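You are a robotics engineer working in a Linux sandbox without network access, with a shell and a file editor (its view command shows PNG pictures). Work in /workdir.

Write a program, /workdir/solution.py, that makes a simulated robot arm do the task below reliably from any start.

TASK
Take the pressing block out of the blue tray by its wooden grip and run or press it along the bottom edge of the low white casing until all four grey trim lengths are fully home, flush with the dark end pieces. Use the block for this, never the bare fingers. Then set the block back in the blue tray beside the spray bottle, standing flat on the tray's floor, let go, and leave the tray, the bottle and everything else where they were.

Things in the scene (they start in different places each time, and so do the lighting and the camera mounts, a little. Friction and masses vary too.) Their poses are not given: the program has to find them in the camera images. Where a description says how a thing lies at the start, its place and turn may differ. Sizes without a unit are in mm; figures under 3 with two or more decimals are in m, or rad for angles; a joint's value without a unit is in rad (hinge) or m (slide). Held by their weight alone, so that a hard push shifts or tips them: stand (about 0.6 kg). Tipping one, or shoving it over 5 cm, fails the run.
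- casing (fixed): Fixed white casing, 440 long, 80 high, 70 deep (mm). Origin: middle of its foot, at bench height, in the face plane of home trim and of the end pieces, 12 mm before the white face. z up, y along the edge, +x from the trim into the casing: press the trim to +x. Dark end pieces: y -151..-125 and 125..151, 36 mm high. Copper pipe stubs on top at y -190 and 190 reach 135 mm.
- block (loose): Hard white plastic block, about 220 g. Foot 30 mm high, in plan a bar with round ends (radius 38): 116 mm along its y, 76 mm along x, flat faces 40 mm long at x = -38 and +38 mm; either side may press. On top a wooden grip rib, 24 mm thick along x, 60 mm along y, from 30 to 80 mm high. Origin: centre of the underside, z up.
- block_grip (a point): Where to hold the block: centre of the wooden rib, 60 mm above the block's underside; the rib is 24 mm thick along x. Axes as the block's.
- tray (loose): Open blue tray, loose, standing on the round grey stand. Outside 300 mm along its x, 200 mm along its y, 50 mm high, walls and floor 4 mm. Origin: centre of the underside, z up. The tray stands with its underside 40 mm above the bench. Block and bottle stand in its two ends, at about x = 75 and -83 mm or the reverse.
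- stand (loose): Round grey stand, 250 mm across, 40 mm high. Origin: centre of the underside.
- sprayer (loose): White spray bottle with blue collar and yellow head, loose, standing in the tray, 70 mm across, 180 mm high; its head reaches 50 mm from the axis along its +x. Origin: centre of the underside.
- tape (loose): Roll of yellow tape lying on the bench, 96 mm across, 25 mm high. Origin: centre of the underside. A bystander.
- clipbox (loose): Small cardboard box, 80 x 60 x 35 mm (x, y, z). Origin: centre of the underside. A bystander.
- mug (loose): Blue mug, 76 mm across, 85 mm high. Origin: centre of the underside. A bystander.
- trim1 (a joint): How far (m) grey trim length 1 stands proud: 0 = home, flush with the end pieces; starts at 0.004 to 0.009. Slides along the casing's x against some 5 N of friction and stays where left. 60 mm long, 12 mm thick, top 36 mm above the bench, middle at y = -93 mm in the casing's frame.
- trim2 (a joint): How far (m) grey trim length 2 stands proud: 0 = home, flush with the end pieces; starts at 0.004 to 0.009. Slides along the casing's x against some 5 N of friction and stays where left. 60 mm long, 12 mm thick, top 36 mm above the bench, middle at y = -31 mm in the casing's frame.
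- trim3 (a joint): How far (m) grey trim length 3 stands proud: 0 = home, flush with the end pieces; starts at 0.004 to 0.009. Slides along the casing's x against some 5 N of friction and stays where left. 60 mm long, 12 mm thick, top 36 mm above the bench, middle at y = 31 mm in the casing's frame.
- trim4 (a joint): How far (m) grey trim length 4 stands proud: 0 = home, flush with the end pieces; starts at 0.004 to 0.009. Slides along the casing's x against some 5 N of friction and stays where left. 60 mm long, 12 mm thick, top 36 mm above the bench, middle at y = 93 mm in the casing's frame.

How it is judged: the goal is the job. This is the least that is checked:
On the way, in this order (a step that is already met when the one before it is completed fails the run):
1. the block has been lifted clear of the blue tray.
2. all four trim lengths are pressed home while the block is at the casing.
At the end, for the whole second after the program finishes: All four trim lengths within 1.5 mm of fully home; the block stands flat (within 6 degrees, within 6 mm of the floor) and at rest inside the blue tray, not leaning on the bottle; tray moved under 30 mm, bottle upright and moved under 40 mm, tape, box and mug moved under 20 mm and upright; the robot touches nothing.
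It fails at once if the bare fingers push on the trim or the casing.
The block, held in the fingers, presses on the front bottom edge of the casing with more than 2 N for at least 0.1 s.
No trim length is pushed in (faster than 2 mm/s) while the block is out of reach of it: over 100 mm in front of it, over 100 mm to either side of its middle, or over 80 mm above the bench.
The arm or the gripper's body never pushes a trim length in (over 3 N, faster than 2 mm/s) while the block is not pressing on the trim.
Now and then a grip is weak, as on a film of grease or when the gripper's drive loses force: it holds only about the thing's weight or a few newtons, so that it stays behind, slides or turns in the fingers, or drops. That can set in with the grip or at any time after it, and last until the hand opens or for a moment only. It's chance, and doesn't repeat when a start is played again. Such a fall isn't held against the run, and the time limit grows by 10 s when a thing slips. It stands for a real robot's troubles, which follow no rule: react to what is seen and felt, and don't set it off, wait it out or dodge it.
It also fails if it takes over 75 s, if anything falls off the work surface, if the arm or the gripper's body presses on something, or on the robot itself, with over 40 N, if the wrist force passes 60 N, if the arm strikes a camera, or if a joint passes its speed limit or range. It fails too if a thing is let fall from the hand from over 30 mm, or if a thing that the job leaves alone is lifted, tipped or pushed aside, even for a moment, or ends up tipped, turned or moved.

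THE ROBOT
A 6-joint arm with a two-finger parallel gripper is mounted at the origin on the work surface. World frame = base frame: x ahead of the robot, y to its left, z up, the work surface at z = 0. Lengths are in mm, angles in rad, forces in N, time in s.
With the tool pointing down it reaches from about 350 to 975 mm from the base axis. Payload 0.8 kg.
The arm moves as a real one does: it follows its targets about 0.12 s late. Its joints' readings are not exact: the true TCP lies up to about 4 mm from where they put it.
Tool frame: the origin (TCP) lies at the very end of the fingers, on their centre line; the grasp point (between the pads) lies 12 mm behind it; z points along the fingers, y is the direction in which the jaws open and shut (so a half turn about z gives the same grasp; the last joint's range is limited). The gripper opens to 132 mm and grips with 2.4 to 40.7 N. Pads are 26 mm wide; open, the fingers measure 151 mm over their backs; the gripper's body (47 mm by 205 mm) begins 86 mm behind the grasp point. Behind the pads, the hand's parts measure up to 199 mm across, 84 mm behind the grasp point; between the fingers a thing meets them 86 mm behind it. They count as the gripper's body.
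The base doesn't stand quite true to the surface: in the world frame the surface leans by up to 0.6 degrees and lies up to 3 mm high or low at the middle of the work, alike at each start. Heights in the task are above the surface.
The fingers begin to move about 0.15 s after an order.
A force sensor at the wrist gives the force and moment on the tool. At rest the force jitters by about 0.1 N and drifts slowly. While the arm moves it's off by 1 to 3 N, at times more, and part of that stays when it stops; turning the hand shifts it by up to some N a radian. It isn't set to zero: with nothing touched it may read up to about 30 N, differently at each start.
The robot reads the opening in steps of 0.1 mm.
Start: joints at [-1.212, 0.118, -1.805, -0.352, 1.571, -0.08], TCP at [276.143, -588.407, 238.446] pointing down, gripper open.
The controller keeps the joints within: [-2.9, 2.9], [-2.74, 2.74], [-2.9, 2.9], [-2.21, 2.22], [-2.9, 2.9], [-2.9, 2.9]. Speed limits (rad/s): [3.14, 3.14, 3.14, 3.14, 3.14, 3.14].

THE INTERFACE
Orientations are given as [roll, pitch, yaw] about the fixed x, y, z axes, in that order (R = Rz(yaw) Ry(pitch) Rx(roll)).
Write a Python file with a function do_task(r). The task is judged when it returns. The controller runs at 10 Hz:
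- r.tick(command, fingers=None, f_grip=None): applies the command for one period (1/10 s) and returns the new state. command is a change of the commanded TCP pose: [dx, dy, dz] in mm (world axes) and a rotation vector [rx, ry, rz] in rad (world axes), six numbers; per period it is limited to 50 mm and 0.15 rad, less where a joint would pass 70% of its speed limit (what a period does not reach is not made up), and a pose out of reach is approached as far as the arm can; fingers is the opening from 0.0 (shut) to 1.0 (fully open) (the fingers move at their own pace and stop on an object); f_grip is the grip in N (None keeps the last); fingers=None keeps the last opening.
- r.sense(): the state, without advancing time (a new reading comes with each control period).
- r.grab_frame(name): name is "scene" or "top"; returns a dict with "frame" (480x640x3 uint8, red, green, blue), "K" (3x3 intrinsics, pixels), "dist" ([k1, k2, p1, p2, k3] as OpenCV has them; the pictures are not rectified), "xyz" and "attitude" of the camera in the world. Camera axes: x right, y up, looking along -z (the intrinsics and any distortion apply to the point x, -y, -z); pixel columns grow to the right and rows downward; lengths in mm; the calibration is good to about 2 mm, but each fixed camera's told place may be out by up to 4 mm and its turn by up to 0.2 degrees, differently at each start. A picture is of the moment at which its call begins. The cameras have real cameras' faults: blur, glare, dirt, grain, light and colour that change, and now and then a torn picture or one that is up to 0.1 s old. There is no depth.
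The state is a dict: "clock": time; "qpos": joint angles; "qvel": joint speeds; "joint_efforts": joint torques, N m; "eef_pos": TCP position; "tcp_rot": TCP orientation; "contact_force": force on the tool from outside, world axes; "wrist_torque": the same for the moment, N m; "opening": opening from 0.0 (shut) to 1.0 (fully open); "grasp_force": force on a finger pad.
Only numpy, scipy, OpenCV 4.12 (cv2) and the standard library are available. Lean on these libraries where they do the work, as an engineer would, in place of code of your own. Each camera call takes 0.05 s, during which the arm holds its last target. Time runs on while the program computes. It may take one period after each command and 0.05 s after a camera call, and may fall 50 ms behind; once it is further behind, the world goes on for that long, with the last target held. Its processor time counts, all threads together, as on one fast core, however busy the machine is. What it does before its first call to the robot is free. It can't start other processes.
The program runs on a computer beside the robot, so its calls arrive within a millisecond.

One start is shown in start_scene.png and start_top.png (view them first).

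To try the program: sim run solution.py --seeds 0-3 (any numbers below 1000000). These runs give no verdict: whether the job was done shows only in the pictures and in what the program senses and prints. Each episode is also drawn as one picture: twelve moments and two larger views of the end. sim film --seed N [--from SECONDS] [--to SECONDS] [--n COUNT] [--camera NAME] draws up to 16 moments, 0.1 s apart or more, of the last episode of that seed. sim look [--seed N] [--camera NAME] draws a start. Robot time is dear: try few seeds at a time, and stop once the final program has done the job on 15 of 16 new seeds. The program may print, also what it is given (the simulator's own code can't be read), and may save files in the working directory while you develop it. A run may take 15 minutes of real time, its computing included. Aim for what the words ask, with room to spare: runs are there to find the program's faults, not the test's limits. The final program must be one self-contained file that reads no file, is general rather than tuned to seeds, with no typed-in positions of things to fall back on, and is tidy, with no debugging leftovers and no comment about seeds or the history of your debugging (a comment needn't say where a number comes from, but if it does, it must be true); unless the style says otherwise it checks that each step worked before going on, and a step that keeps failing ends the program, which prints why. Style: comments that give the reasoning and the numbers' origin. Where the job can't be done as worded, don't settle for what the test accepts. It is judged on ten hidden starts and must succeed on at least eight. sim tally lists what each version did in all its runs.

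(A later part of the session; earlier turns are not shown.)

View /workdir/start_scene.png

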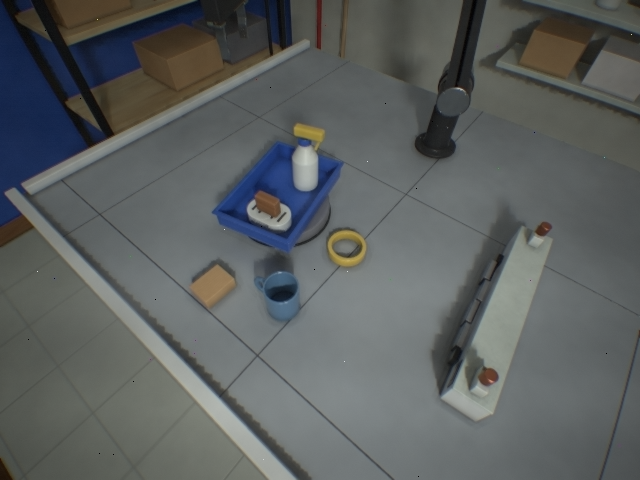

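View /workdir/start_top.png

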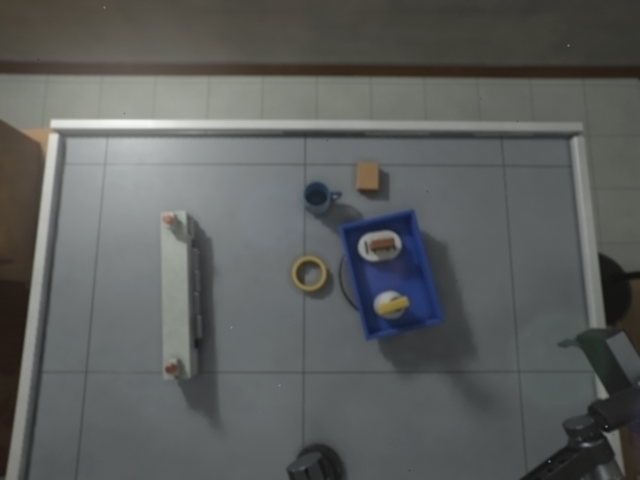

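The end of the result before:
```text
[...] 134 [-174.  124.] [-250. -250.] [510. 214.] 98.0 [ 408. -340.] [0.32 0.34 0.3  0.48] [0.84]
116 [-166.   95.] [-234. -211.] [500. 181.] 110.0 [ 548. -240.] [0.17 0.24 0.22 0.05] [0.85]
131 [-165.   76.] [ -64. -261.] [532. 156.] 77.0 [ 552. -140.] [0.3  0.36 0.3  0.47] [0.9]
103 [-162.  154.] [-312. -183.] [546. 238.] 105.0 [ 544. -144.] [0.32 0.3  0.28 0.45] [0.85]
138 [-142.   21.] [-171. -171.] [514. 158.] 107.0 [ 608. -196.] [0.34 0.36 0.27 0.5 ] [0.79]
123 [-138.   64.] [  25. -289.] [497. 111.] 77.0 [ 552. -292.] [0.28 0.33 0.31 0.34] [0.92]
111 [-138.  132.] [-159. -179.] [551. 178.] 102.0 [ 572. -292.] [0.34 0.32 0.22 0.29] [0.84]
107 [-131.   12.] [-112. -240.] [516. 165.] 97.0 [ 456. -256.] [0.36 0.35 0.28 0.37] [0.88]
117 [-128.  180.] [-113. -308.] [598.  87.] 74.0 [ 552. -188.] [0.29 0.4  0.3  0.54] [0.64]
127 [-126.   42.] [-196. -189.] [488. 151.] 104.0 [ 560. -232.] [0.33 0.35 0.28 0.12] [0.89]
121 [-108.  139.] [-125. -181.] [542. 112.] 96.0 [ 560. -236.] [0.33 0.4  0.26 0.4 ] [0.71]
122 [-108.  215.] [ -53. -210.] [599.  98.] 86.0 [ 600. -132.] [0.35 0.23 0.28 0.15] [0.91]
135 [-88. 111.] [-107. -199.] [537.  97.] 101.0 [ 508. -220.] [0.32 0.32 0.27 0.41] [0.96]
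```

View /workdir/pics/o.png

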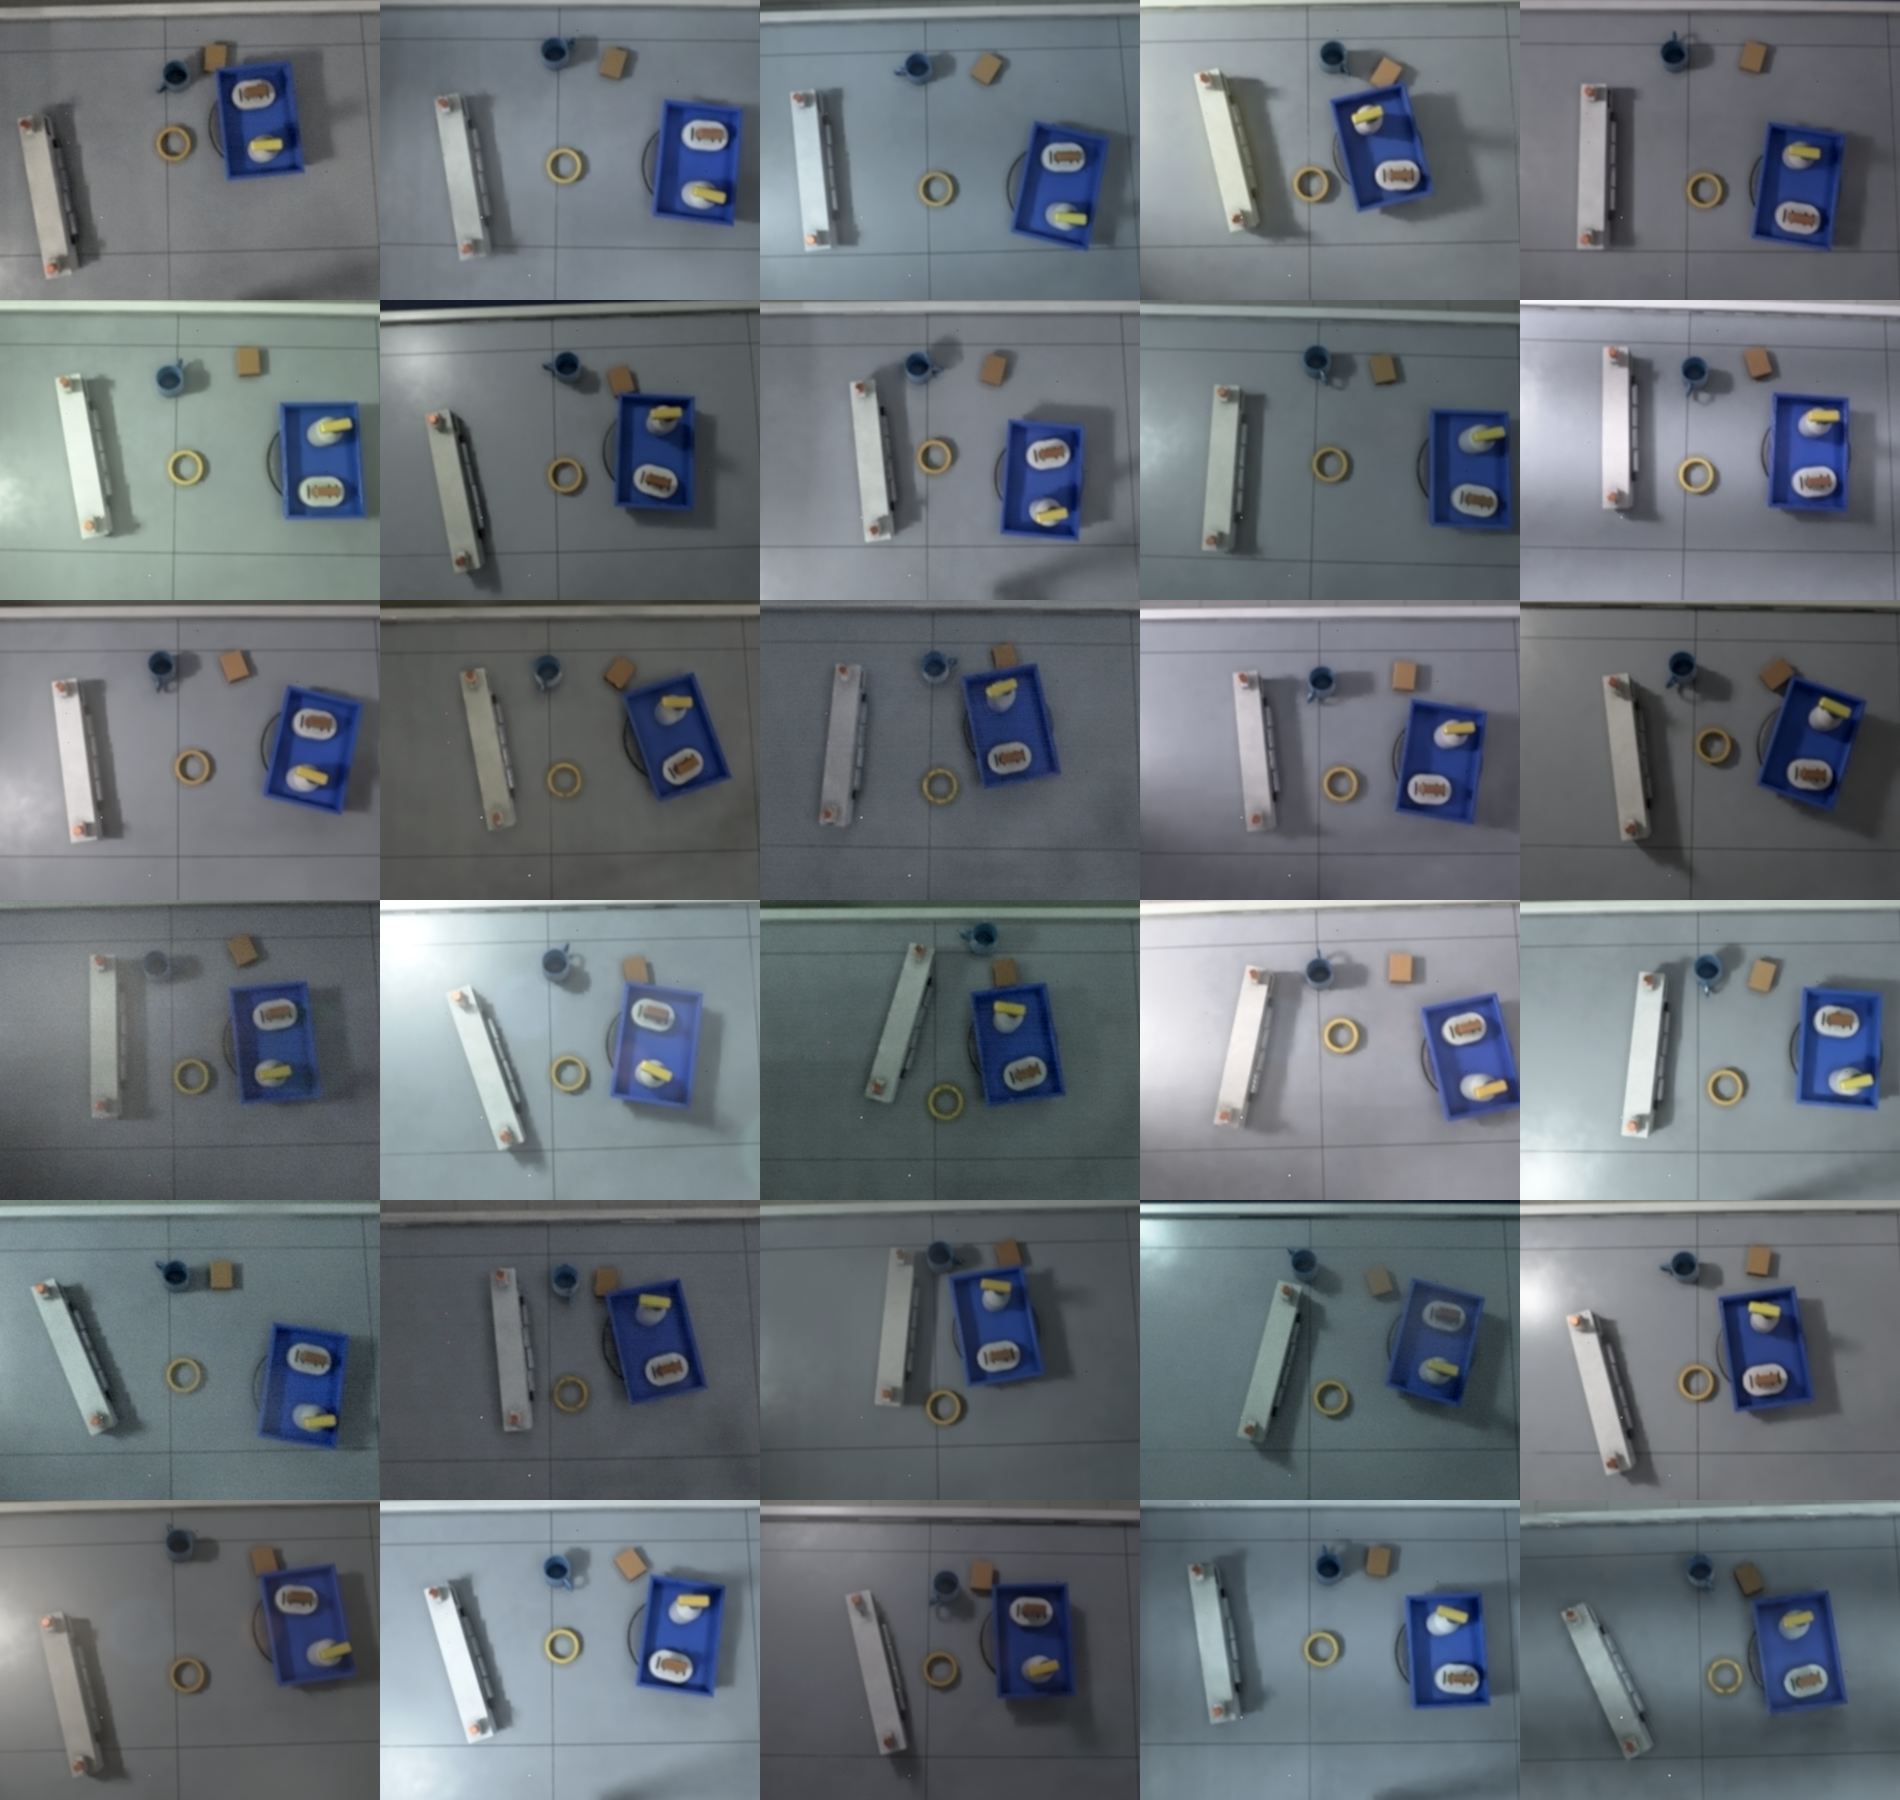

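```bash
cd /workdir; cat vis.py > exp.py; cat >> exp.py <<'E'
import pickle
def turns(step,span=180): return np.radians(np.arange(0,span,step))
G=np.dstack(np.meshgrid(GRID_X,GRID_Y));G=np.dstack([G,G[...,0]*0])
def near(face,pose,m): return face.distance(pose.local(G)[...,:2])<m
def down(yaw): return Rotation.from_euler('xyz',[np.pi,0,yaw])
def do_task(r):
    V=[View([r.grab_frame(n) for _ in range(3)]) for n in('top','scene')]
    s,p=search(V,[TRAY_RIM],40,turns(4));tray=refine(V,[TRAY_RIM],p)[1]
    mid=[Face(f.colour,f.z,f.half*2,f.radius,at=f.at-(47,0)) for f in [CASING_TOP]+STUBS]
    s,p=search(V,mid,0,turns(3))
    if p.local(tray.p)[0]>0:p.R=p.R@rot_z(np.pi)
    p.p=p.world([-47,0,0]);cas=refine(V,[CASING_TOP],p)[1]
    s,p=search(V,[FOOT,RIB],44,turns(6),near(TRAY_RIM,tray,-20));blk=refine(V,[FOOT,RIB],p)[1]
    s=r.sense();C={'p':s['eef_pos'].copy(),'R':Rotation.from_euler('xyz',s['tcp_rot']),'f0':s['contact_force'].copy(),'t0':s['wrist_torque'].copy()}
    np.set_printoptions(precision=1,suppress=True,linewidth=200)
    L=[];F={}
    def step(p,R,tag,**k):
        s=r.tick(np.r_[p-C['p'],(R*C['R'].inv()).as_rotvec()],**k);C['p']=np.array(p);C['R']=R
        e=np.degrees((Rotation.from_euler('xyz',s['tcp_rot'])*R.inv()).as_rotvec())
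        L.append(f"{s['clock']:.1f} {tag} {cas.local(s['eef_pos'])} e{(s['eef_pos']-p)@cas.R} r{e@cas.R} F{(s['contact_force']-C['f0'])@cas.R} T{(s['wrist_torque']-C['t0'])@cas.R*100} o{s['opening']*132:.1f} g{s['grasp_force']:.1f}")
        return s
    def move(p,R,n,tag,w=4,**k):
        p0,R0=C['p'],C['R'];rv=(R*R0.inv()).as_rotvec()
        for i in range(1,n+1+w):
            u=(1-np.cos(np.pi*min(i/n,1)))/2;s=step(p0+(p-p0)*u,Rotation.from_rotvec(rv*u)*R0,tag,**k)
        return s
    def zero(): s=r.sense();C['f0']=s['contact_force'].copy();C['t0']=s['wrist_torque'].copy()
    def snap(k): F[k]=({n:[r.grab_frame(n) for _ in range(3)] for n in('top','scene')},r.sense())
    y=(blk.yaw+np.pi/2)%np.pi-np.pi;R=down(y);g=np.r_[blk.p[:2],44+46]
    print('blk',blk.p,'cas',cas.p,'grasp',cas.local(g))
    move(np.r_[C['p'][:2],290],C['R'],5,'up',0,fingers=.5)
    move(np.r_[g[:2],290],R,16,'over');move(g,R,14,'down',6);zero()
    move(g,R,1,'close',12,fingers=0,f_grip=40);snap('grip')
    move(g+[0,0,90],R,10,'lift',6);snap('lift');zero()
    R2=down(cas.yaw-np.pi/2);a=cas.world([-38-25,-93,0]);a[2]=180
    move(a,R2,20,'carry',6);snap('carry');move(np.r_[a[:2],60],R2,10,'lower',5);zero()
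    for i in range(40):
        s=step(C['p']-[0,0,1],R2,'touch')
        if s['contact_force'][2]-C['f0'][2]>6:break
    move(C['p'],R2,1,'hold',3);move(np.r_[C['p'][:2],C['p'][2]+8],R2,3,'up');snap('low')
    for k in range(2):
        zero()
        for i in range(50):
            s=step(C['p']+cas.R[:,0]*1,R2,'press')
            if (C['f0']-s['contact_force'])@cas.R[:,0]>20:break
        move(C['p'],R2,1,'hold',4);snap('p%d'%k);move(C['p']-cas.R[:,0]*14,R2,5,'back',2);move(C['p']+cas.R[:,1]*62,R2,7,'side',3)
    move(np.r_[C['p'][:2],180],R2,10,'up',0);move(g+[0,0,90],R,20,'ret');move(g+[0,0,8],R,10,'ret');zero()
    for i in range(20):
        s=step(C['p']-[0,0,1],R,'touch')
        if s['contact_force'][2]-C['f0'][2]>4:break
    move(C['p'],R,1,'open',8,fingers=.5);move(g+[0,0,150],R,10,'up');snap('end')
    open('log.txt','w').write('\n'.join(L));pickle.dump(F,open('data/exp.pkl','wb'))
E
sim run exp.py --seeds 2; cat log.txt | head -190
```

```bash
cd /workdir; tail -n +191 log.txt
```

```text
seed 2: ran (43.63 s, 0.83 s of it while the program computed)
  peaks (forces smoothed over 0.04 s; joint_speed as a share of its limit): {'wrist_N': 31.01, 'joint_speed': 0.82}
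  printed:
    blk [ 513.1 -194.    44.9] cas [491.3 248.3   2.3] grasp [-441.3  -36.6   87.7]
seed 2 drawn, picture: /workdir/pics/film_13_2.png
1 run
1.2 up [-839.2  186.2  234.2] e[ 0.1  0.  -4.8] r[-0. -0.  0.] F[-0.1  0.3 -0.4] T[ 0.6 -1.9  1. ] o132.0 g0.0
1.3 up [-839.9  185.9  239.7] e[ -0.7  -0.3 -12.8] r[-0.1  0.2  0. ] F[-0.7 -0.1 -1.9] T[ 2.4 -1.5  2.5] o127.6 g0.0
1.4 up [-841.1  185.5  253.3] e[ -1.9  -0.7 -15.8] r[-0.1  0.4  0. ] F[-0.3 -0.5 -1.9] T[ 1.4 -0.9  1.9] o109.7 g0.0
1.5 up [-842.2  185.   270.8] e[ -3.   -1.1 -11.8] r[-0.3  0.7  0. ] F[ 0.6 -0.5 -1.5] T[ 2.  -1.7  3.7] o89.5 g0.0
1.6 up [-842.9  184.6  285. ] e[-3.7 -1.5 -2.8] r[-0.4  0.9  0. ] F[-0.1 -0.4  0. ] T[ 0.7 -1.3 -0.4] o70.8 g0.0
1.7 over [-842.4  184.8  290.9] e[-7.   0.7  3.1] r[-0.3  1.   0.1] F[-0.3 -0.   0.2] T[ 0.2 -2.3  1.4] o66.6 g0.0
1.8 over [-840.1  185.8  291.6] e[-16.    8.1   3.9] r[-0.2  0.8  0.1] F[-0.1 -0.5 -1.4] T[ 1.2 -1.3  2. ] o66.1 g0.0
1.9 over [-836.2  188.1  296.7] e[-30.5  20.7   9. ] r[ 0.4  1.6 -0.2] F[-1.9  3.7  0.8] T[17.5 12.7  0.7] o66.1 g0.0
2.0 over [-814.3  172.   294.7] e[-33.3  18.5   6.9] r[-0.6  0.8  0.3] F[ 0.7 -0.5 -0.4] T[-9.6 -3.1  1.1] o66.0 g0.0
2.1 over [-791.4  160.2  295. ] e[-40.6  23.5   7.2] r[0.1 1.2 0.7] F[ 0.3  0.4 -0.5] T[2.9 4.5 3.5] o66.0 g0.0
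2.2 over [-763.2  144.5  295.7] e[-46.8  27.1   8. ] r[0.2 1.3 0.8] F[ 0.   1.7 -0.7] T[9.9 8.9 2.2] o66.0 g0.0
2.3 over [-727.8  121.9  295.8] e[-48.7  25.4   8. ] r[-0.4  1.   1.1] F[ 0.7 -0.5 -1.1] T[-1.4  1.5  3.3] o66.0 g0.0
2.4 over [-692.1  101.2  296.5] e[-51.8  26.4   8.7] r[-0.2  1.3  1.2] F[-0.2  1.5  0.8] T[-0.6  2.3  3.7] o66.0 g0.0
2.5 over [-654.5   79.5  296.9] e[-53.   26.4   9.2] r[-0.2  1.4  1.1] F[-0.7  0.4  1.2] T[0.8 3.3 3. ] o66.0 g0.0
2.6 over [-614.9   56.3  296.9] e[-50.8  24.1   9.2] r[-0.4  1.2  1. ] F[-1.8  0.8  0.5] T[-0.7  4.   4.2] o66.0 g0.0
2.7 over [-575.4   33.2  297. ] e[-45.7  20.3   9.2] r[-0.6  1.   1.1] F[ 1.  -1.  -2.4] T[-1.5  4.4  2.7] o66.0 g0.0
2.8 over [-536.6   11.3  297. ] e[-37.   15.2   9.2] r[-0.7  0.8  1.4] F[ 1.6  1.3 -1.7] T[-4.6  0.6  3.8] o66.0 g0.0
2.9 over [-509.2   -3.   297. ] e[-34.4  14.8   9.3] r[-0.3  1.4  1.1] F[ 0.8  1.1 -0.2] T[-1.8  7.7  2.8] o66.0 g0.0
3.0 over [-479.7  -17.4  296.9] e[-23.3  10.8   9.1] r[-0.8  0.6  0.8] F[ 0.7 -0.9  1.5] T[-8.4 -4.4  3.8] o66.0 g0.0
3.1 over [-461.2  -25.   293.9] e[-16.1   9.5   6.2] r[-0.4  0.7  0.4] F[-0.5 -0.1  0.6] T[-3.6  6.5  3.6] o66.0 g0.0
3.2 over [-448.1  -30.5  291.8] e[-6.8  6.1  4. ] r[-0.2  0.5  0. ] F[-1.3 -0.2 -0.5] T[-3.8  1.2  3.6] o66.0 g0.0
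3.3 over [-444.8  -33.5  292.2] e[-3.5  3.1  4.5] r[-0.1  0.7 -0.2] F[-0.8 -0.   0.5] T[-2.8  6.7  3.4] o66.0 g0.0
3.4 over [-444.9  -34.2  291.3] e[-3.6  2.4  3.5] r[ 0.   0.8 -0.3] F[-0.4  0.5  0.1] T[-1.3 10.8  3.8] o66.0 g0.0
3.5 over [-445.1  -34.9  290.5] e[-3.8  1.8  2.8] r[ 0.1  0.8 -0.3] F[-0.5 -0.1  0.1] T[-2.   8.   5.2] o66.0 g0.0
3.6 over [-445.5  -35.3  290.4] e[-4.2  1.3  2.6] r[ 0.1  0.8 -0.3] F[-0.8  0.5  0.2] T[-1.2 10.8  3.3] o66.0 g0.0
3.7 down [-445.6  -35.7  290.1] e[-4.3  0.9  4.8] r[ 0.   0.8 -0.3] F[-0.9  0.6  0.2] T[-0.   9.   4.4] o66.0 g0.0
3.8 down [-446.3  -37.4  290. ] e[-5.  -0.8 12.2] r[-0.2  0.9 -0.3] F[-0.4  1.   0.6] T[-1.4  7.7  2.7] o66.0 g0.0
3.9 down [-447.8  -40.2  288. ] e[-6.5 -3.5 22. ] r[-0.8  1.2 -0.3] F[-0.4 -0.3  1.9] T[-3.4 11.2  4.3] o66.0 g0.0
4.0 down [-446.9  -38.3  272.8] e[-5.6 -1.7 22.7] r[-0.3  1.  -0.2] F[-1.  -1.3 -0.5] T[-0.7  9.3  3.6] o66.0 g0.0
4.1 down [-446.5  -37.6  255.4] e[-5.2 -1.  24.3] r[-0.2  0.9 -0.2] F[-1.1  1.2  0.2] T[-1.2  8.5  4.5] o66.0 g0.0
4.2 down [-446.8  -38.2  237.5] e[-5.5 -1.6 27.5] r[-0.2  1.  -0.2] F[-0.4  0.6  0.6] T[-1.2 10.5  3. ] o66.0 g0.0
4.3 down [-446.7  -37.9  216. ] e[-5.4 -1.3 28.3] r[-0.1  0.9 -0.2] F[-0.3 -0.5 -0.4] T[-1.6  9.8  3.3] o66.0 g0.0
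4.4 down [-446.7  -38.1  194.1] e[-5.4 -1.5 28.6] r[-0.1  0.9 -0.2] F[-0.9  0.9 -0. ] T[-2.2  8.6  2.8] o66.0 g0.0
4.5 down [-446.8  -38.   171.8] e[-5.5 -1.4 27.5] r[-0.1  0.9 -0.2] F[-0.5  2.1  0.5] T[-0.2  9.7  4.7] o66.0 g0.0
4.6 down [-446.8  -38.   150.7] e[-5.5 -1.4 25.3] r[-0.1  0.9 -0.2] F[-0.8  0.8  1.3] T[-0.7  8.4  2.1] o66.0 g0.0
4.7 down [-446.7  -38.   131.6] e[-5.4 -1.4 22.1] r[-0.1  0.9 -0.2] F[-1.2 -0.7  1.4] T[-1.   8.9  4.1] o66.0 g0.0
4.8 down [-446.7  -37.8  115.6] e[-5.4 -1.2 17.9] r[-0.   0.9 -0.2] F[ 0.3 -0.3 -0. ] T[-2.2  9.8  2.5] o66.0 g0.0
4.9 down [-446.7  -37.7  103.4] e[-5.4 -1.1 13.2] r[-0.   0.9 -0.2] F[-0.7  1.  -0.6] T[-0.5  9.   3.4] o66.0 g0.0
5.0 down [-446.4  -37.2   95.4] e[-5.1 -0.6  7.7] r[ 0.   0.9 -0.2] F[-0.5  1.1 -1. ] T[-2.2  8.1  4.3] o66.0 g0.0
5.1 down [-446.2  -36.7   91.8] e[-4.9 -0.1  4. ] r[ 0.   0.9 -0.2] F[-0.9  0.7 -0.3] T[-1.5  9.7  2.9] o66.0 g0.0
5.2 down [-446.2  -36.8   91.3] e[-4.9 -0.2  3.6] r[-0.   0.9 -0.2] F[-0.6  0.4  0.1] T[-0.9  9.1  3.3] o66.0 g0.0
5.3 down [-446.   -36.5   91. ] e[-4.7  0.1  3.2] r[-0.   0.9 -0.2] F[-0.7  0.5 -0.1] T[-2.   9.3  4. ] o66.0 g0.0
5.4 down [-445.6  -36.3   90.6] e[-4.3  0.3  2.9] r[ 0.   0.9 -0.2] F[-0.4  0.6  0.3] T[-1.   8.3  3.8] o66.0 g0.0
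5.5 down [-445.4  -36.2   90.5] e[-4.1  0.4  2.8] r[ 0.   0.9 -0.2] F[-0.5  0.7  0.3] T[-0.8  9.7  3.9] o66.0 g0.0
5.6 down [-445.4  -36.1   90.4] e[-4.1  0.6  2.6] r[ 0.   0.9 -0.2] F[-0.6  0.7  0.3] T[-1.9  8.6  1.9] o66.0 g0.0
5.7 close [-445.3  -36.    90.3] e[-4.   0.6  2.6] r[ 0.   0.9 -0.2] F[-0.  -0.2  0. ] T[-0.4 -0.5  1.4] o66.0 g0.0
5.8 close [-445.3  -36.    90.3] e[-4.   0.6  2.5] r[ 0.   0.9 -0.2] F[ 0.  -0.2  0.1] T[1.4 0.3 3.2] o61.5 g0.0
5.9 close [-445.3  -36.    90.3] e[-4.   0.6  2.5] r[ 0.   0.9 -0.2] F[-0.  -0.1 -0. ] T[0.9 0.6 0.9] o43.8 g0.0
6.0 close [-446.7  -35.2   90.2] e[-5.4  1.4  2.4] r[ 0.2  1.2 -0.1] F[-1.1 -0.3  0.1] T[-29.4  11.5   1.7] o23.9 g35.2
6.1 close [-446.9  -35.3   90.1] e[-5.6  1.3  2.4] r[ 0.2  1.1 -0.1] F[ 0.3  0.1 -0.4] T[ 6.3 -0.1  0.8] o23.9 g39.5
6.2 close [-446.8  -35.5   90.2] e[-5.5  1.1  2.5] r[ 0.1  1.1 -0.3] F[0.2 0.4 0.6] T[-4.5  3.9 -2.4] o23.8 g40.1
6.3 close [-446.7  -35.5   90.3] e[-5.4  1.1  2.5] r[ 0.1  1.1 -0.2] F[-0.1 -0.1 -0.2] T[-1.2  0.4  1.6] o23.9 g12.6
6.4 close [-446.7  -35.6   90.2] e[-5.4  1.1  2.5] r[ 0.1  1.1 -0.2] F[-0.2 -0.2 -0. ] T[-0.8 -0.9  3.2] o23.9 g12.4
6.5 close [-446.7  -35.5   90.2] e[-5.4  1.1  2.5] r[ 0.1  1.1 -0.2] F[-0.3 -0.3  0. ] T[-3.8  3.   2.3] o23.9 g12.4
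6.6 close [-446.7  -35.6   90.3] e[-5.4  1.1  2.5] r[ 0.1  1.1 -0.2] F[-0.2  0.1 -0.2] T[-2.8  1.7  3. ] o23.9 g12.4
6.7 close [-446.7  -35.5   90.2] e[-5.4  1.1  2.5] r[ 0.1  1.  -0.2] F[-0.2  0.  -0. ] T[-0.9  3.4  1.1] o23.9 g12.4
6.8 close [-446.7  -35.5   90.2] e[-5.4  1.1  2.5] r[ 0.1  1.1 -0.2] F[-0.1 -0.   0. ] T[-3.4  2.3  2.4] o23.9 g12.4
6.9 close [-446.7  -35.6   90.3] e[-5.4  1.1  2.5] r[ 0.1  1.1 -0.2] F[-0.2 -0.1  0.1] T[-3.3  0.1  2.7] o23.9 g12.4
7.3 lift [-446.7  -35.5   90.2] e[-5.4  1.1  0.3] r[ 0.1  1.1 -0.2] F[-0.1 -0.  -0.1] T[-4.7  0.8  2.3] o23.9 g12.4
7.4 lift [-446.1  -35.2   90.3] e[-4.8  1.4 -6.1] r[ 0.2  0.8 -0.3] F[-1.3 -1.3 -0. ] T[-26.8  12.3   0.5] o23.9 g12.4
7.5 lift [-444.5  -30.6   91.2] e[ -3.2   6.  -15.1] r[ 0.9  0.4 -0.3] F[-0.4 -0.6 -1.5] T[-7.2  1.3  2.2] o23.9 g12.4
7.6 lift [-443.6  -29.    99.1] e[ -2.3   7.7 -19.8] r[ 1.1  0.3 -0.3] F[-0.1 -0.3 -1.9] T[ 4.2 -1.1  1.2] o23.9 g12.4
7.7 lift [-446.6  -30.8  114.8] e[ -5.3   5.8 -18. ] r[ 0.9  1.1 -0.3] F[-0.3  0.5 -2. ] T[ 3.6 -0.8  1.3] o23.8 g12.4
7.8 lift [-445.3  -33.8  130.9] e[ -4.    2.8 -15.8] r[ 0.3  0.7 -0.1] F[-2.2  0.2 -0.1] T[-5.6 -1.3  2.6] o5.0 g0.0
7.9 lift [-445.9  -33.2  144.4] e[ -4.6   3.4 -14.8] r[0.5 1.1 0. ] F[-0.5  0.7 -0.4] T[ 0.7 -0.6  1.5] o0.6 g0.0
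8.0 lift [-444.4  -34.   156.9] e[ -3.1   2.6 -12.2] r[0.4 0.8 0.1] F[0.3 0.3 0.4] T[-0.1  1.6  1.5] o0.5 g0.0
8.1 lift [-443.8  -34.8  167.7] e[-2.5  1.8 -7.9] r[0.2 0.7 0.1] F[ 0.3 -0.3  0.5] T[-0.9 -2.   0.9] o0.5 g0.0
8.2 lift [-444.3  -35.6  175.5] e[-3.   1.  -2.2] r[0.1 0.8 0. ] F[ 0.  -0.3  0.3] T[ 0.1 -1.3  2.6] o0.5 g0.0
8.3 lift [-444.4  -35.7  178.7] e[-3.1  0.9  0.9] r[0.1 0.8 0. ] F[-0.  -0.2 -0. ] T[ 0.1 -0.4  2.2] o0.5 g0.0
8.4 lift [-444.2  -35.5  178.9] e[-2.9  1.1  1.2] r[ 0.2  0.8 -0. ] F[-0.1 -0.3 -0.3] T[1.  0.5 1.2] o0.5 g0.0
8.5 lift [-444.3  -35.6  179.1] e[-3.   1.   1.3] r[ 0.2  0.8 -0. ] F[ 0.2 -0.4 -0.2] T[ 1.3 -0.5 -0.2] o0.5 g0.0
8.6 lift [-444.4  -35.9  179.5] e[-3.2  0.7  1.7] r[ 0.1  0.8 -0.1] F[-0.2 -0.3 -0.4] T[-1.6 -1.3  2.1] o0.5 g0.0
8.7 lift [-444.5  -36.   179.6] e[-3.2  0.6  1.9] r[ 0.1  0.8 -0.1] F[-0.1 -0.5 -0.6] T[0.5 1.  2.6] o0.5 g0.0
8.8 lift [-444.5  -36.1  179.7] e[-3.2  0.6  2. ] r[ 0.1  0.8 -0.1] F[-0.2 -0.2 -0.2] T[-0.3 -0.3  2. ] o0.5 g0.0
9.2 carry [-445.3  -35.8  180.3] e[-6.3  1.1  2.5] r[ 0.1  0.9 -0.7] F[ 0.3 -0.1  0.1] T[-0.5  1.   3.2] o0.5 g0.0
9.3 carry [-445.1  -35.8  180.8] e[-13.1   2.2   3.1] r[ 0.   0.9 -1.8] F[ 0.1 -0.2  0.2] T[-0.6  1.2  1.1] o0.5 g0.0
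9.4 carry [-444.3  -36.2  182.4] e[-23.6   3.5   4.7] r[-0.1  1.1 -3.4] F[ 0.4 -0.8  0.8] T[-0.1  2.  -1.2] o0.5 g0.0
9.5 carry [-430.4  -41.1  184.7] e[-25.2   0.9   7. ] r[-0.5  0.7 -4.2] F[ 0.1 -1.6 -0.8] T[-4.  -5.4  2.9] o0.5 g0.0
9.6 carry [-413.4  -44.1  185.3] e[-27.5   0.8   7.6] r[-0.5  1.2 -4.7] F[-1.5 -0.2 -0.6] T[ 2.3 -3.  -0.1] o0.5 g0.0
9.7 carry [-394.4  -46.5  184.5] e[-31.1   1.8   6.7] r[-0.5  1.1 -5.6] F[-1.2 -1.1 -0.2] T[-0.6 -5.2 -0.5] o0.5 g0.0
9.8 carry [-373.1  -49.9  184.8] e[-35.    2.1   7.1] r[-0.5  1.3 -6.3] F[-0.2 -1.3 -0.6] T[ 1.  -7.1 -0.9] o0.5 g0.0
9.9 carry [-345.6  -54.2  184.5] e[-35.    1.9   6.8] r[-0.7  0.7 -6.8] F[-1.1 -0.4 -0.3] T[  4.2 -11.7  -1.2] o0.5 g0.0
10.0 carry [-318.3  -57.7  184.7] e[-36.6   2.7   6.9] r[-0.7  0.7 -7.2] F[2.4 0.1 1.1] T[  3.5 -11.8  -0.6] o0.5 g0.0
10.1 carry [-289.2  -60.4  184.6] e[-37.1   4.4   6.9] r[-0.8  0.7 -7.4] F[-0.3 -0.7  1. ] T[  5.5 -16.6  -1.9] o0.5 g0.0
10.2 carry [-259.2  -61.8  181.4] e[-36.7   7.5   3.6] r[-0.5  0.5 -7.4] F[0.  0.8 0.7] T[ 10.2 -20.9  -2.4] o0.5 g0.0
10.3 carry [-229.8  -65.8  181.1] e[-36.1   7.7   3.3] r[-0.6  0.4 -7.3] F[ 0.7 -1.6 -0.6] T[ 13.2 -20.7  -4.5] o0.5 g0.0
10.4 carry [-201.1  -70.5  181.7] e[-34.8   7.1   4. ] r[-0.7  0.3 -7. ] F[2.  0.4 1.4] T[ 14.3 -25.6  -4.8] o0.5 g0.0
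10.5 carry [-173.5  -74.2  181.5] e[-32.5   7.1   3.8] r[-0.7  0.3 -6.5] F[ 3.7 -0.8 -1.1] T[ 17.8 -25.4  -4.5] o0.5 g0.0
10.6 carry [-147.2  -77.8  181.6] e[-28.8   6.9   3.9] r[-0.8  0.2 -5.8] F[ 2.4 -0.8 -1.8] T[ 17.4 -26.2  -6.2] o0.5 g0.0
10.7 carry [-122.3  -80.5  181.7] e[-23.2   7.1   3.9] r[-0.8  0.1 -4.8] F[ 2.7 -0.3  0.3] T[ 21.8 -28.5  -7.6] o0.5 g0.0
10.8 carry [-99.  -82.2 181.7] e[-15.4   7.8   4. ] r[-0.7 -0.2 -3.6] F[2.6 0.5 1.1] T[ 26.4 -40.5  -7.4] o0.5 g0.0
10.9 carry [-87.  -85.2 181.7] e[-14.7   6.4   4. ] r[-0.9  0.4 -2.8] F[ 2.6 -0.1  1.1] T[ 25.9 -28.5  -7.9] o0.5 g0.0
11.0 carry [-73.2 -86.8 181.7] e[-7.9  5.9  4. ] r[-0.8 -0.1 -1.7] F[3.6 0.3 0.7] T[ 28.5 -31.3  -8.3] o0.5 g0.0
11.1 carry [-66.9 -88.8 181.3] e[-3.9  4.2  3.6] r[-0.8 -0.2 -0.8] F[3.8 0.3 0.4] T[ 30.9 -34.2  -8.9] o0.5 g0.0
11.2 carry [-65.6 -90.4 180.8] e[-2.6  2.6  3. ] r[-0.8 -0.  -0.2] F[ 3.2 -0.   0.4] T[ 28.4 -30.3  -9.1] o0.5 g0.0
11.3 carry [-66.4 -91.3 180.3] e[-3.4  1.8  2.6] r[-0.8  0.2 -0.1] F[3.  0.3 0.1] T[ 28.9 -27.3  -9.1] o0.5 g0.0
11.4 carry [-66.5 -91.6 180.1] e[-3.5  1.4  2.4] r[-0.8  0.2 -0.1] F[ 3.3 -0.2  0.5] T[ 28.6 -25.7  -9.8] o0.5 g0.0
11.5 carry [-66.4 -91.7 180. ] e[-3.4  1.3  2.3] r[-0.8  0.2 -0.1] F[ 3.  -0.1  0.3] T[ 30.6 -28.5  -9.3] o0.5 g0.0
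11.6 carry [-66.4 -91.8 180. ] e[-3.4  1.2  2.3] r[-0.8  0.2 -0.1] F[3.1 0.  0.3] T[ 30.3 -29.   -8.3] o0.5 g0.0
11.7 carry [-66.4 -91.9 180. ] e[-3.5  1.1  2.3] r[-0.8  0.2 -0.1] F[ 2.9 -0.1  0.4] T[ 29.2 -28.6  -8.8] o0.5 g0.0
12.1 lower [-67.  -92.6 180.1] e[-4.   0.4  5.3] r[-0.9  0.1 -0.2] F[ 3.1 -0.3  0. ] T[ 30.  -28.7  -8.8] o0.5 g0.0
12.2 lower [-66.6 -94.4 179. ] e[-3.6 -1.4 12.7] r[-1.1  0.1 -0.2] F[ 2.4 -1.1  0.7] T[ 29.7 -28.   -8.2] o0.5 g0.0
12.3 lower [-65.7 -97.8 175.1] e[-2.7 -4.8 22.1] r[-1.6 -0.1 -0.2] F[ 3.2 -1.   1.7] T[ 26.4 -27.9  -8.7] o0.5 g0.0
12.4 lower [-66.1 -96.3 160.2] e[-3.1 -3.3 23.9] r[-1.3  0.  -0.2] F[ 3.6 -0.3  0.7] T[ 31.6 -26.2  -9.2] o0.5 g0.0
12.5 lower [-66.4 -95.4 142.3] e[-3.4 -2.4 24.6] r[-1.1  0.1 -0.2] F[ 2.5 -0.4 -0.9] T[ 30.6 -27.6 -10. ] o0.5 g0.0
12.6 lower [-66.2 -95.9 124.8] e[-3.2 -2.9 25.6] r[-1.2  0.  -0.2] F[ 2.2 -0.1  1.3] T[ 30.1 -29.   -7.8] o0.5 g0.0
12.7 lower [-66.4 -95.4 105.8] e[-3.4 -2.4 23.3] r[-1.1  0.1 -0.2] F[ 2.8 -1.5  0.8] T[ 30.6 -26.2  -8.8] o0.5 g0.0
12.8 lower [-66.4 -95.4  89.1] e[-3.4 -2.4 19.9] r[-1.1  0.1 -0.2] F[ 4.4 -0.6  0.8] T[ 30.4 -27.8  -8.5] o0.5 g0.0
12.9 lower [-66.5 -95.1  75.6] e[-3.5 -2.1 14.9] r[-1.   0.1 -0.2] F[ 3.2 -0.   0.2] T[ 29.5 -27.7  -8.6] o0.5 g0.0
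13.0 lower [-66.7 -94.3  66.2] e[-3.7 -1.3  8.5] r[-0.9  0.1 -0.2] F[3.2 0.  0.2] T[ 29.5 -28.9  -9.2] o0.5 g0.0
13.1 lower [-67.  -93.5  61.9] e[-4.  -0.5  4.2] r[-0.9  0.1 -0.2] F[ 3.2 -0.1  0.3] T[ 29.6 -28.6  -8.1] o0.5 g0.0
13.2 lower [-67.  -93.6  61.5] e[-4.  -0.6  3.7] r[-1.   0.1 -0.2] F[ 3.2 -0.2  0.5] T[ 28.8 -27.4  -9.1] o0.5 g0.0
13.3 lower [-67.1 -93.3  61.1] e[-4.1 -0.3  3.4] r[-1.   0.1 -0.2] F[ 3.1 -0.1  0.3] T[ 29.3 -28.4  -8.5] o0.5 g0.0
13.4 lower [-67.2 -92.8  60.7] e[-4.2  0.2  3. ] r[-0.9  0.1 -0.2] F[ 3.  -0.   0.4] T[ 29.  -27.1  -9.8] o0.5 g0.0
13.5 lower [-67.2 -92.7  60.6] e[-4.2  0.3  2.8] r[-0.9  0.1 -0.2] F[ 3.2 -0.1  0.4] T[ 29.  -28.9  -7. ] o0.5 g0.0
13.6 touch [-67.3 -92.6  60.4] e[-4.3  0.4  3.6] r[-0.9  0.2 -0.2] F[-0.4 -0.1  0.3] T[-0.9  2.6 -0.7] o0.5 g0.0
13.7 touch [-67.3 -92.5  59.4] e[-4.3  0.5  3.7] r[-0.9  0.1 -0.2] F[-0.2 -0.1  0. ] T[ 0.6 -0.5 -2.7] o0.5 g0.0
13.8 touch [-67.3 -92.2  58.1] e[-4.3  0.8  3.4] r[-0.8  0.1 -0.2] F[-0.3 -0.1  0.2] T[ 1.3  1.2 -2.7] o0.5 g0.0
13.9 touch [-67.3 -92.3  57.2] e[-4.3  0.7  3.4] r[-0.8  0.1 -0.2] F[-0.1 -0.4 -0. ] T[ 1.1  0.3 -1.2] o0.5 g0.0
14.0 touch [-67.3 -92.3  56.1] e[-4.3  0.7  3.4] r[-0.8  0.2 -0.2] F[-0.4 -0.1 -0.1] T[ 1.3  1.  -1.1] o0.5 g0.0
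14.1 touch [-67.4 -92.3  55.1] e[-4.4  0.7  3.4] r[-0.8  0.2 -0.2] F[-0.  -0.3  0.2] T[-0.3  1.6 -3.2] o0.5 g0.0
14.2 touch [-67.4 -92.3  54.1] e[-4.4  0.7  3.4] r[-0.8  0.2 -0.2] F[-0.  0.  0.] T[ 1.1  0.9 -1.4] o0.5 g0.0
14.3 touch [-67.3 -92.3  53.1] e[-4.4  0.7  3.4] r[-0.8  0.2 -0.2] F[ 0.4 -0.2 -0. ] T[-0.2  1.   0.1] o0.5 g0.0
14.4 touch [-67.4 -92.3  52.2] e[-4.4  0.7  3.4] r[-0.8  0.2 -0.2] F[-0.3 -0.1 -0.1] T[ 2.5  0.4 -1. ] o0.5 g0.0
14.5 touch [-67.4 -92.3  51.2] e[-4.4  0.7  3.4] r[-0.8  0.2 -0.2] F[-0.2  0.1 -0.4] T[-0.2  0.2 -2.4] o0.5 g0.0
14.6 touch [-67.4 -92.3  50.2] e[-4.4  0.7  3.4] r[-0.8  0.2 -0.2] F[0.1 0.1 0.3] T[ 1.4  0.8 -1.4] o0.5 g0.0
14.7 touch [-67.4 -92.3  49.2] e[-4.4  0.7  3.4] r[-0.8  0.2 -0.2] F[-0.  -0.   0.3] T[ 1.6 -1.6 -0.3] o0.5 g0.0
14.8 touch [-67.4 -92.3  48.1] e[-4.4  0.7  3.4] r[-0.8  0.2 -0.2] F[-0.   0.1  0.1] T[ 1.5  0.5 -2. ] o0.5 g0.0
14.9 touch [-67.4 -92.3  47.1] e[-4.4  0.7  3.4] r[-0.8  0.2 -0.2] F[-0.   0.1 -0.2] T[-0.4  2.2 -2.4] o0.5 g0.0
15.0 touch [-67.4 -92.3  46.2] e[-4.4  0.7  3.4] r[-0.8  0.2 -0.2] F[-0.4  0.   0.2] T[-0.1  0.1 -2.5] o0.5 g0.0
15.1 touch [-67.4 -92.3  45.1] e[-4.4  0.7  3.4] r[-0.8  0.2 -0.2] F[0.  0.  0.4] T[ 1.7  1.3 -2.8] o0.5 g0.0
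15.2 touch [-67.4 -92.3  44.2] e[-4.4  0.7  3.4] r[-0.8  0.2 -0.2] F[-0.   0.1  0.2] T[ 0.3  1.4 -1.8] o0.5 g0.0
15.3 touch [-67.4 -92.3  43.1] e[-4.4  0.7  3.4] r[-0.8  0.2 -0.2] F[0.2 0.2 0.4] T[ 0.3  2.  -0.2] o0.5 g0.0
15.4 touch [-67.4 -92.3  42.2] e[-4.4  0.7  3.4] r[-0.8  0.2 -0.2] F[-0.  -0.1  0.3] T[ 0.9  0.1 -2.4] o0.5 g0.0
15.5 touch [-67.4 -92.3  41.2] e[-4.4  0.7  3.4] r[-0.8  0.2 -0.2] F[-0.1  0.1  0. ] T[ 0.5  2.5 -0.9] o0.5 g0.0
15.6 touch [-67.4 -92.3  40.1] e[-4.4  0.7  3.4] r[-0.8  0.2 -0.2] F[0.1 0.1 0.3] T[ 0.5  2.4 -1.1] o0.5 g0.0
15.7 touch [-67.4 -92.3  39.2] e[-4.4  0.7  3.4] r[-0.8  0.2 -0.2] F[ 0.1 -0.2  0.5] T[ 0.6  0.7 -2.8] o0.5 g0.0
15.8 touch [-67.4 -92.3  38.2] e[-4.4  0.7  3.4] r[-0.8  0.2 -0.2] F[0.  0.  0.4] T[-1.3  2.1 -2.1] o0.5 g0.0
15.9 touch [-67.4 -92.3  37.1] e[-4.4  0.7  3.4] r[-0.8  0.2 -0.2] F[ 0.3 -0.3  0.3] T[ 0.3  2.2 -3.1] o0.5 g0.0
16.0 touch [-67.4 -92.3  36.2] e[-4.4  0.7  3.4] r[-0.8  0.2 -0.2] F[-0.3 -0.1  0.3] T[ 1.6  1.2 -1.3] o0.5 g0.0
16.1 touch [-67.4 -92.3  35.2] e[-4.4  0.7  3.4] r[-0.8  0.2 -0.2] F[0.  0.2 0. ] T[ 0.6  2.6 -1.3] o0.5 g0.0
16.2 touch [-67.4 -92.3  34.2] e[-4.4  0.7  3.4] r[-0.8  0.2 -0.2] F[-0.3 -0.3  0.4] T[-0.4  2.6 -1.9] o0.5 g0.0
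16.3 touch [-67.4 -92.3  33.2] e[-4.4  0.7  3.4] r[-0.8  0.2 -0.2] F[-0.  -0.3  0.4] T[ 0.2  0.1 -0.9] o0.5 g0.0
16.4 touch [-67.4 -92.3  32.2] e[-4.4  0.7  3.4] r[-0.8  0.2 -0.2] F[-0.2 -0.2  0. ] T[ 1.3  0.4 -1.4] o0.5 g0.0
16.5 touch [-67.4 -92.3  31.1] e[-4.4  0.7  3.4] r[-0.8  0.2 -0.2] F[-0.3 -0.1  0.1] T[ 1.1  0.5 -1.8] o0.5 g0.0
16.6 touch [-67.4 -92.3  30.2] e[-4.4  0.7  3.4] r[-0.8  0.2 -0.2] F[0.2 0.2 0.1] T[-0.8  0.7 -2.3] o0.5 g0.0
16.7 touch [-67.4 -92.3  29.2] e[-4.4  0.7  3.4] r[-0.8  0.2 -0.2] F[-0.4  0.1  0.2] T[ 0.   1.2 -1.9] o0.5 g0.0
16.8 touch [-67.4 -92.3  28.2] e[-4.4  0.7  3.4] r[-0.8  0.2 -0.2] F[-0.2 -0.2  0.2] T[ 2.   0.7 -0.3] o0.5 g0.0
16.9 touch [-67.4 -92.3  27.2] e[-4.4  0.7  3.4] r[-0.8  0.2 -0.2] F[-0.5  0.1  0.3] T[ 1.6  0.5 -2.3] o0.5 g0.0
17.0 touch [-67.4 -92.3  26.2] e[-4.4  0.7  3.4] r[-0.8  0.2 -0.2] F[-0.4 -0.5 -0.2] T[-1.1  0.8 -2. ] o0.5 g0.0
17.1 touch [-67.4 -92.3  25.2] e[-4.4  0.7  3.4] r[-0.8  0.2 -0.2] F[-0.1  0.1 -0.2] T[ 0.1  1.  -2.7] o0.5 g0.0
17.2 touch [-67.4 -92.3  24.1] e[-4.4  0.7  3.4] r[-0.8  0.2 -0.2] F[ 0.2 -0.2 -0.1] T[ 0.8  1.  -1.9] o0.5 g0.0
17.3 touch [-67.4 -92.3  23.1] e[-4.4  0.7  3.4] r[-0.8  0.2 -0.2] F[ 0.2 -0.   0.1] T[ 0.8  1.5 -1.7] o0.5 g0.0
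17.4 touch [-67.4 -92.3  22.2] e[-4.4  0.7  3.4] r[-0.8  0.2 -0.2] F[-0.1  0.  -0.1] T[ 1.9  0.4 -1.8] o0.5 g0.0
17.5 touch [-67.4 -92.3  21.2] e[-4.4  0.7  3.4] r[-0.8  0.2 -0.2] F[ 0.1 -0.2  0. ] T[ 1.9  1.9 -2.7] o0.5 g0.0
17.6 hold [-67.4 -92.2  20.2] e[-4.4  0.8  2.5] r[-0.8  0.2 -0.2] F[-0.4 -0.1  0.1] T[ 2.2  0.8 -1.7] o0.5 g0.0
17.7 hold [-67.4 -92.3  20.1] e[-4.4  0.7  2.3] r[-0.8  0.2 -0.2] F[-0.3 -0.  -0.1] T[ 0.8  2.6 -2.8] o0.5 g0.0
17.8 hold [-67.4 -92.3  20.1] e[-4.4  0.7  2.4] r[-0.8  0.2 -0.2] F[ 0.1 -0.2  0. ] T[-0.3  2.  -1.4] o0.5 g0.0
17.9 hold [-67.4 -92.3  20.1] e[-4.4  0.7  2.4] r[-0.8  0.2 -0.2] F[-0.2  0.   0.1] T[ 1.4  3.3 -2.6] o0.5 g0.0
18.0 up [-67.4 -92.3  20.1] e[-4.4  0.7  0.4] r[-0.8  0.2 -0.2] F[-0.3  0.   0.2] T[ 2.1  0.8 -3.2] o0.5 g0.0
18.1 up [-67.2 -91.8  19.8] e[-4.2  1.2 -3.9] r[-0.7  0.2 -0.2] F[ 0.3 -0.4  0.2] T[-2.7  1.  -1.8] o0.5 g0.0
18.2 up [-67.7 -89.9  20.4] e[-4.7  3.1 -5.3] r[-0.4  0.3 -0.2] F[-0.3 -0.5 -0.5] T[ 0.7  2.2 -0.6] o0.5 g0.0
18.3 up [-67.3 -90.9  24.1] e[-4.3  2.1 -1.6] r[-0.6  0.2 -0.2] F[-0.1 -0.4  0.2] T[-1.4  0.4 -2.5] o0.5 g0.0
18.4 up [-67.4 -90.1  24.7] e[-4.4  2.9 -1. ] r[-0.5  0.2 -0.2] F[ 0.1 -0.   0. ] T[ 1.4  1.9 -2. ] o0.5 g0.0
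18.5 up [-67.3 -90.8  26.1] e[-4.3  2.2  0.3] r[-0.7  0.2 -0.2] F[ 0.3 -0.2 -0.4] T[-0.8  1.  -1.8] o0.5 g0.0
18.6 up [-67.4 -90.6  26.3] e[-4.4  2.4  0.6] r[-0.6  0.2 -0.2] F[ 0.  -0.1 -0.3] T[ 1.5  0.1 -1.5] o0.5 g0.0
19.0 press [-67.3 -90.8  26.9] e[-5.3  2.2  1.2] r[-0.7  0.2 -0.2] F[ 0.1  0.1 -0.2] T[-1.1  0.4 -0.3] o0.5 g0.0
19.1 press [-67.1 -90.7  26.9] e[-6.1  2.3  1.2] r[-0.7  0.2 -0.2] F[-0.1  0.1 -0.3] T[-1.  -0.8  0.5] o0.5 g0.0
19.2 press [-66.2 -91.6  27.9] e[-6.2  1.4  2.2] r[-0.8  0.2 -0.3] F[-0.4  0.   0.1] T[-2.8  1.5  0.1] o0.5 g0.0
19.3 press [-64.7 -92.3  28.8] e[-5.7  0.7  3.1] r[-0.9  0.1 -0.2] F[-0.1  0.  -0.1] T[-1.   1.3  1.4] o0.5 g0.0
19.4 press [-63.5 -92.4  29.2] e[-5.5  0.6  3.5] r[-0.9  0.1 -0.2] F[ 0.1  0.2 -0.5] T[-0.9 -1.   0.9] o0.5 g0.0
19.5 press [-62.3 -92.6  29.8] e[-5.3  0.4  4. ] r[-1.   0.1 -0.2] F[-0.1 -0.2 -0.2] T[1.4 0.7 2. ] o0.5 g0.0
19.6 press [-61.1 -92.7  30.1] e[-5.1  0.3  4.4] r[-1.   0.1 -0.2] F[-0.4 -0.1 -0.1] T[-0.3 -1.1  2.8] o0.5 g0.0
19.7 press [-60.  -92.9  30.6] e[-5.   0.1  4.8] r[-1.1  0.1 -0.2] F[-0.2  0.2  0.2] T[-1.6  0.9  2.8] o0.5 g0.0
19.8 press [-58.9 -93.   30.4] e[-4.9  0.   4.7] r[-1.1  0.1 -0.2] F[-0.3 -0.   0. ] T[-1.1 -1.3  2.2] o0.5 g0.0
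19.9 press [-58.2 -92.5  29.5] e[-5.2  0.5  3.7] r[-1.   0.1 -0.2] F[-0.1  0.1 -0.4] T[0.1 0.9 1.8] o0.5 g0.0
20.0 press [-57.2 -92.4  28.8] e[-5.2  0.6  3.1] r[-0.9  0.1 -0.2] F[-0.1  0.1  0.3] T[-0.1  0.7  1.9] o0.5 g0.0
20.1 press [-56.2 -92.3  28.5] e[-5.2  0.7  2.7] r[-0.9  0.2 -0.2] F[-0.1 -0.  -0.1] T[-0.3 -0.3 -0.2] o0.5 g0.0
20.2 press [-55.2 -92.2  28.2] e[-5.2  0.8  2.5] r[-0.8  0.2 -0.2] F[ 0.4 -0.3 -0.2] T[-0.  -0.5  1.7] o0.5 g0.0
20.3 press [-54.3 -92.2  28.1] e[-5.3  0.8  2.4] r[-0.8  0.2 -0.2] F[-0.4 -0.1 -0. ] T[-0.1 -0.1  1.3] o0.5 g0.0
20.4 press [-53.3 -92.2  28.1] e[-5.3  0.8  2.4] r[-0.8  0.2 -0.2] F[-0.2  0.1 -0. ] T[-1.9 -0.7  1.9] o0.5 g0.0
20.5 press [-52.2 -92.2  28.1] e[-5.2  0.8  2.3] r[-0.8  0.2 -0.2] F[-0.  -0.  -0.3] T[-0.1 -0.3  1. ] o0.5 g0.0
20.6 press [-51.2 -92.2  28.1] e[-5.2  0.8  2.3] r[-0.8  0.2 -0.2] F[ 0.3  0.1 -0. ] T[-1.1 -0.4  1.4] o0.5 g0.0
20.7 press [-50.2 -92.2  28.1] e[-5.2  0.8  2.4] r[-0.8  0.2 -0.2] F[ 0.   0.  -0.2] T[-1.2 -0.2  0.1] o0.5 g0.0
20.8 press [-49.2 -92.2  28.1] e[-5.2  0.8  2.3] r[-0.8  0.2 -0.2] F[-0.1  0.2 -0.1] T[-3.  -0.   1.3] o0.5 g0.0
20.9 press [-48.2 -92.2  28.1] e[-5.2  0.8  2.4] r[-0.8  0.2 -0.2] F[-0.1 -0.2  0.1] T[-1.6 -0.2  0.5] o0.5 g0.0
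21.0 press [-47.3 -92.2  28.1] e[-5.3  0.8  2.3] r[-0.8  0.2 -0.2] F[ 0.3 -0.   0.2] T[-2.  -1.   2.1] o0.5 g0.0
21.1 press [-46.3 -92.2  28.1] e[-5.3  0.8  2.4] r[-0.8  0.2 -0.2] F[-0.3  0.2 -0. ] T[-2.4 -1.2  1.3] o0.5 g0.0
21.2 press [-45.3 -92.2  28.1] e[-5.3  0.8  2.4] r[-0.8  0.2 -0.2] F[ 0.4  0.4 -0.1] T[-0.8  0.5  1.7] o0.5 g0.0
21.3 press [-44.3 -92.2  28.1] e[-5.3  0.8  2.4] r[-0.8  0.2 -0.2] F[0.2 0.2 0.4] T[-0.8  0.2  1. ] o0.5 g0.0
```

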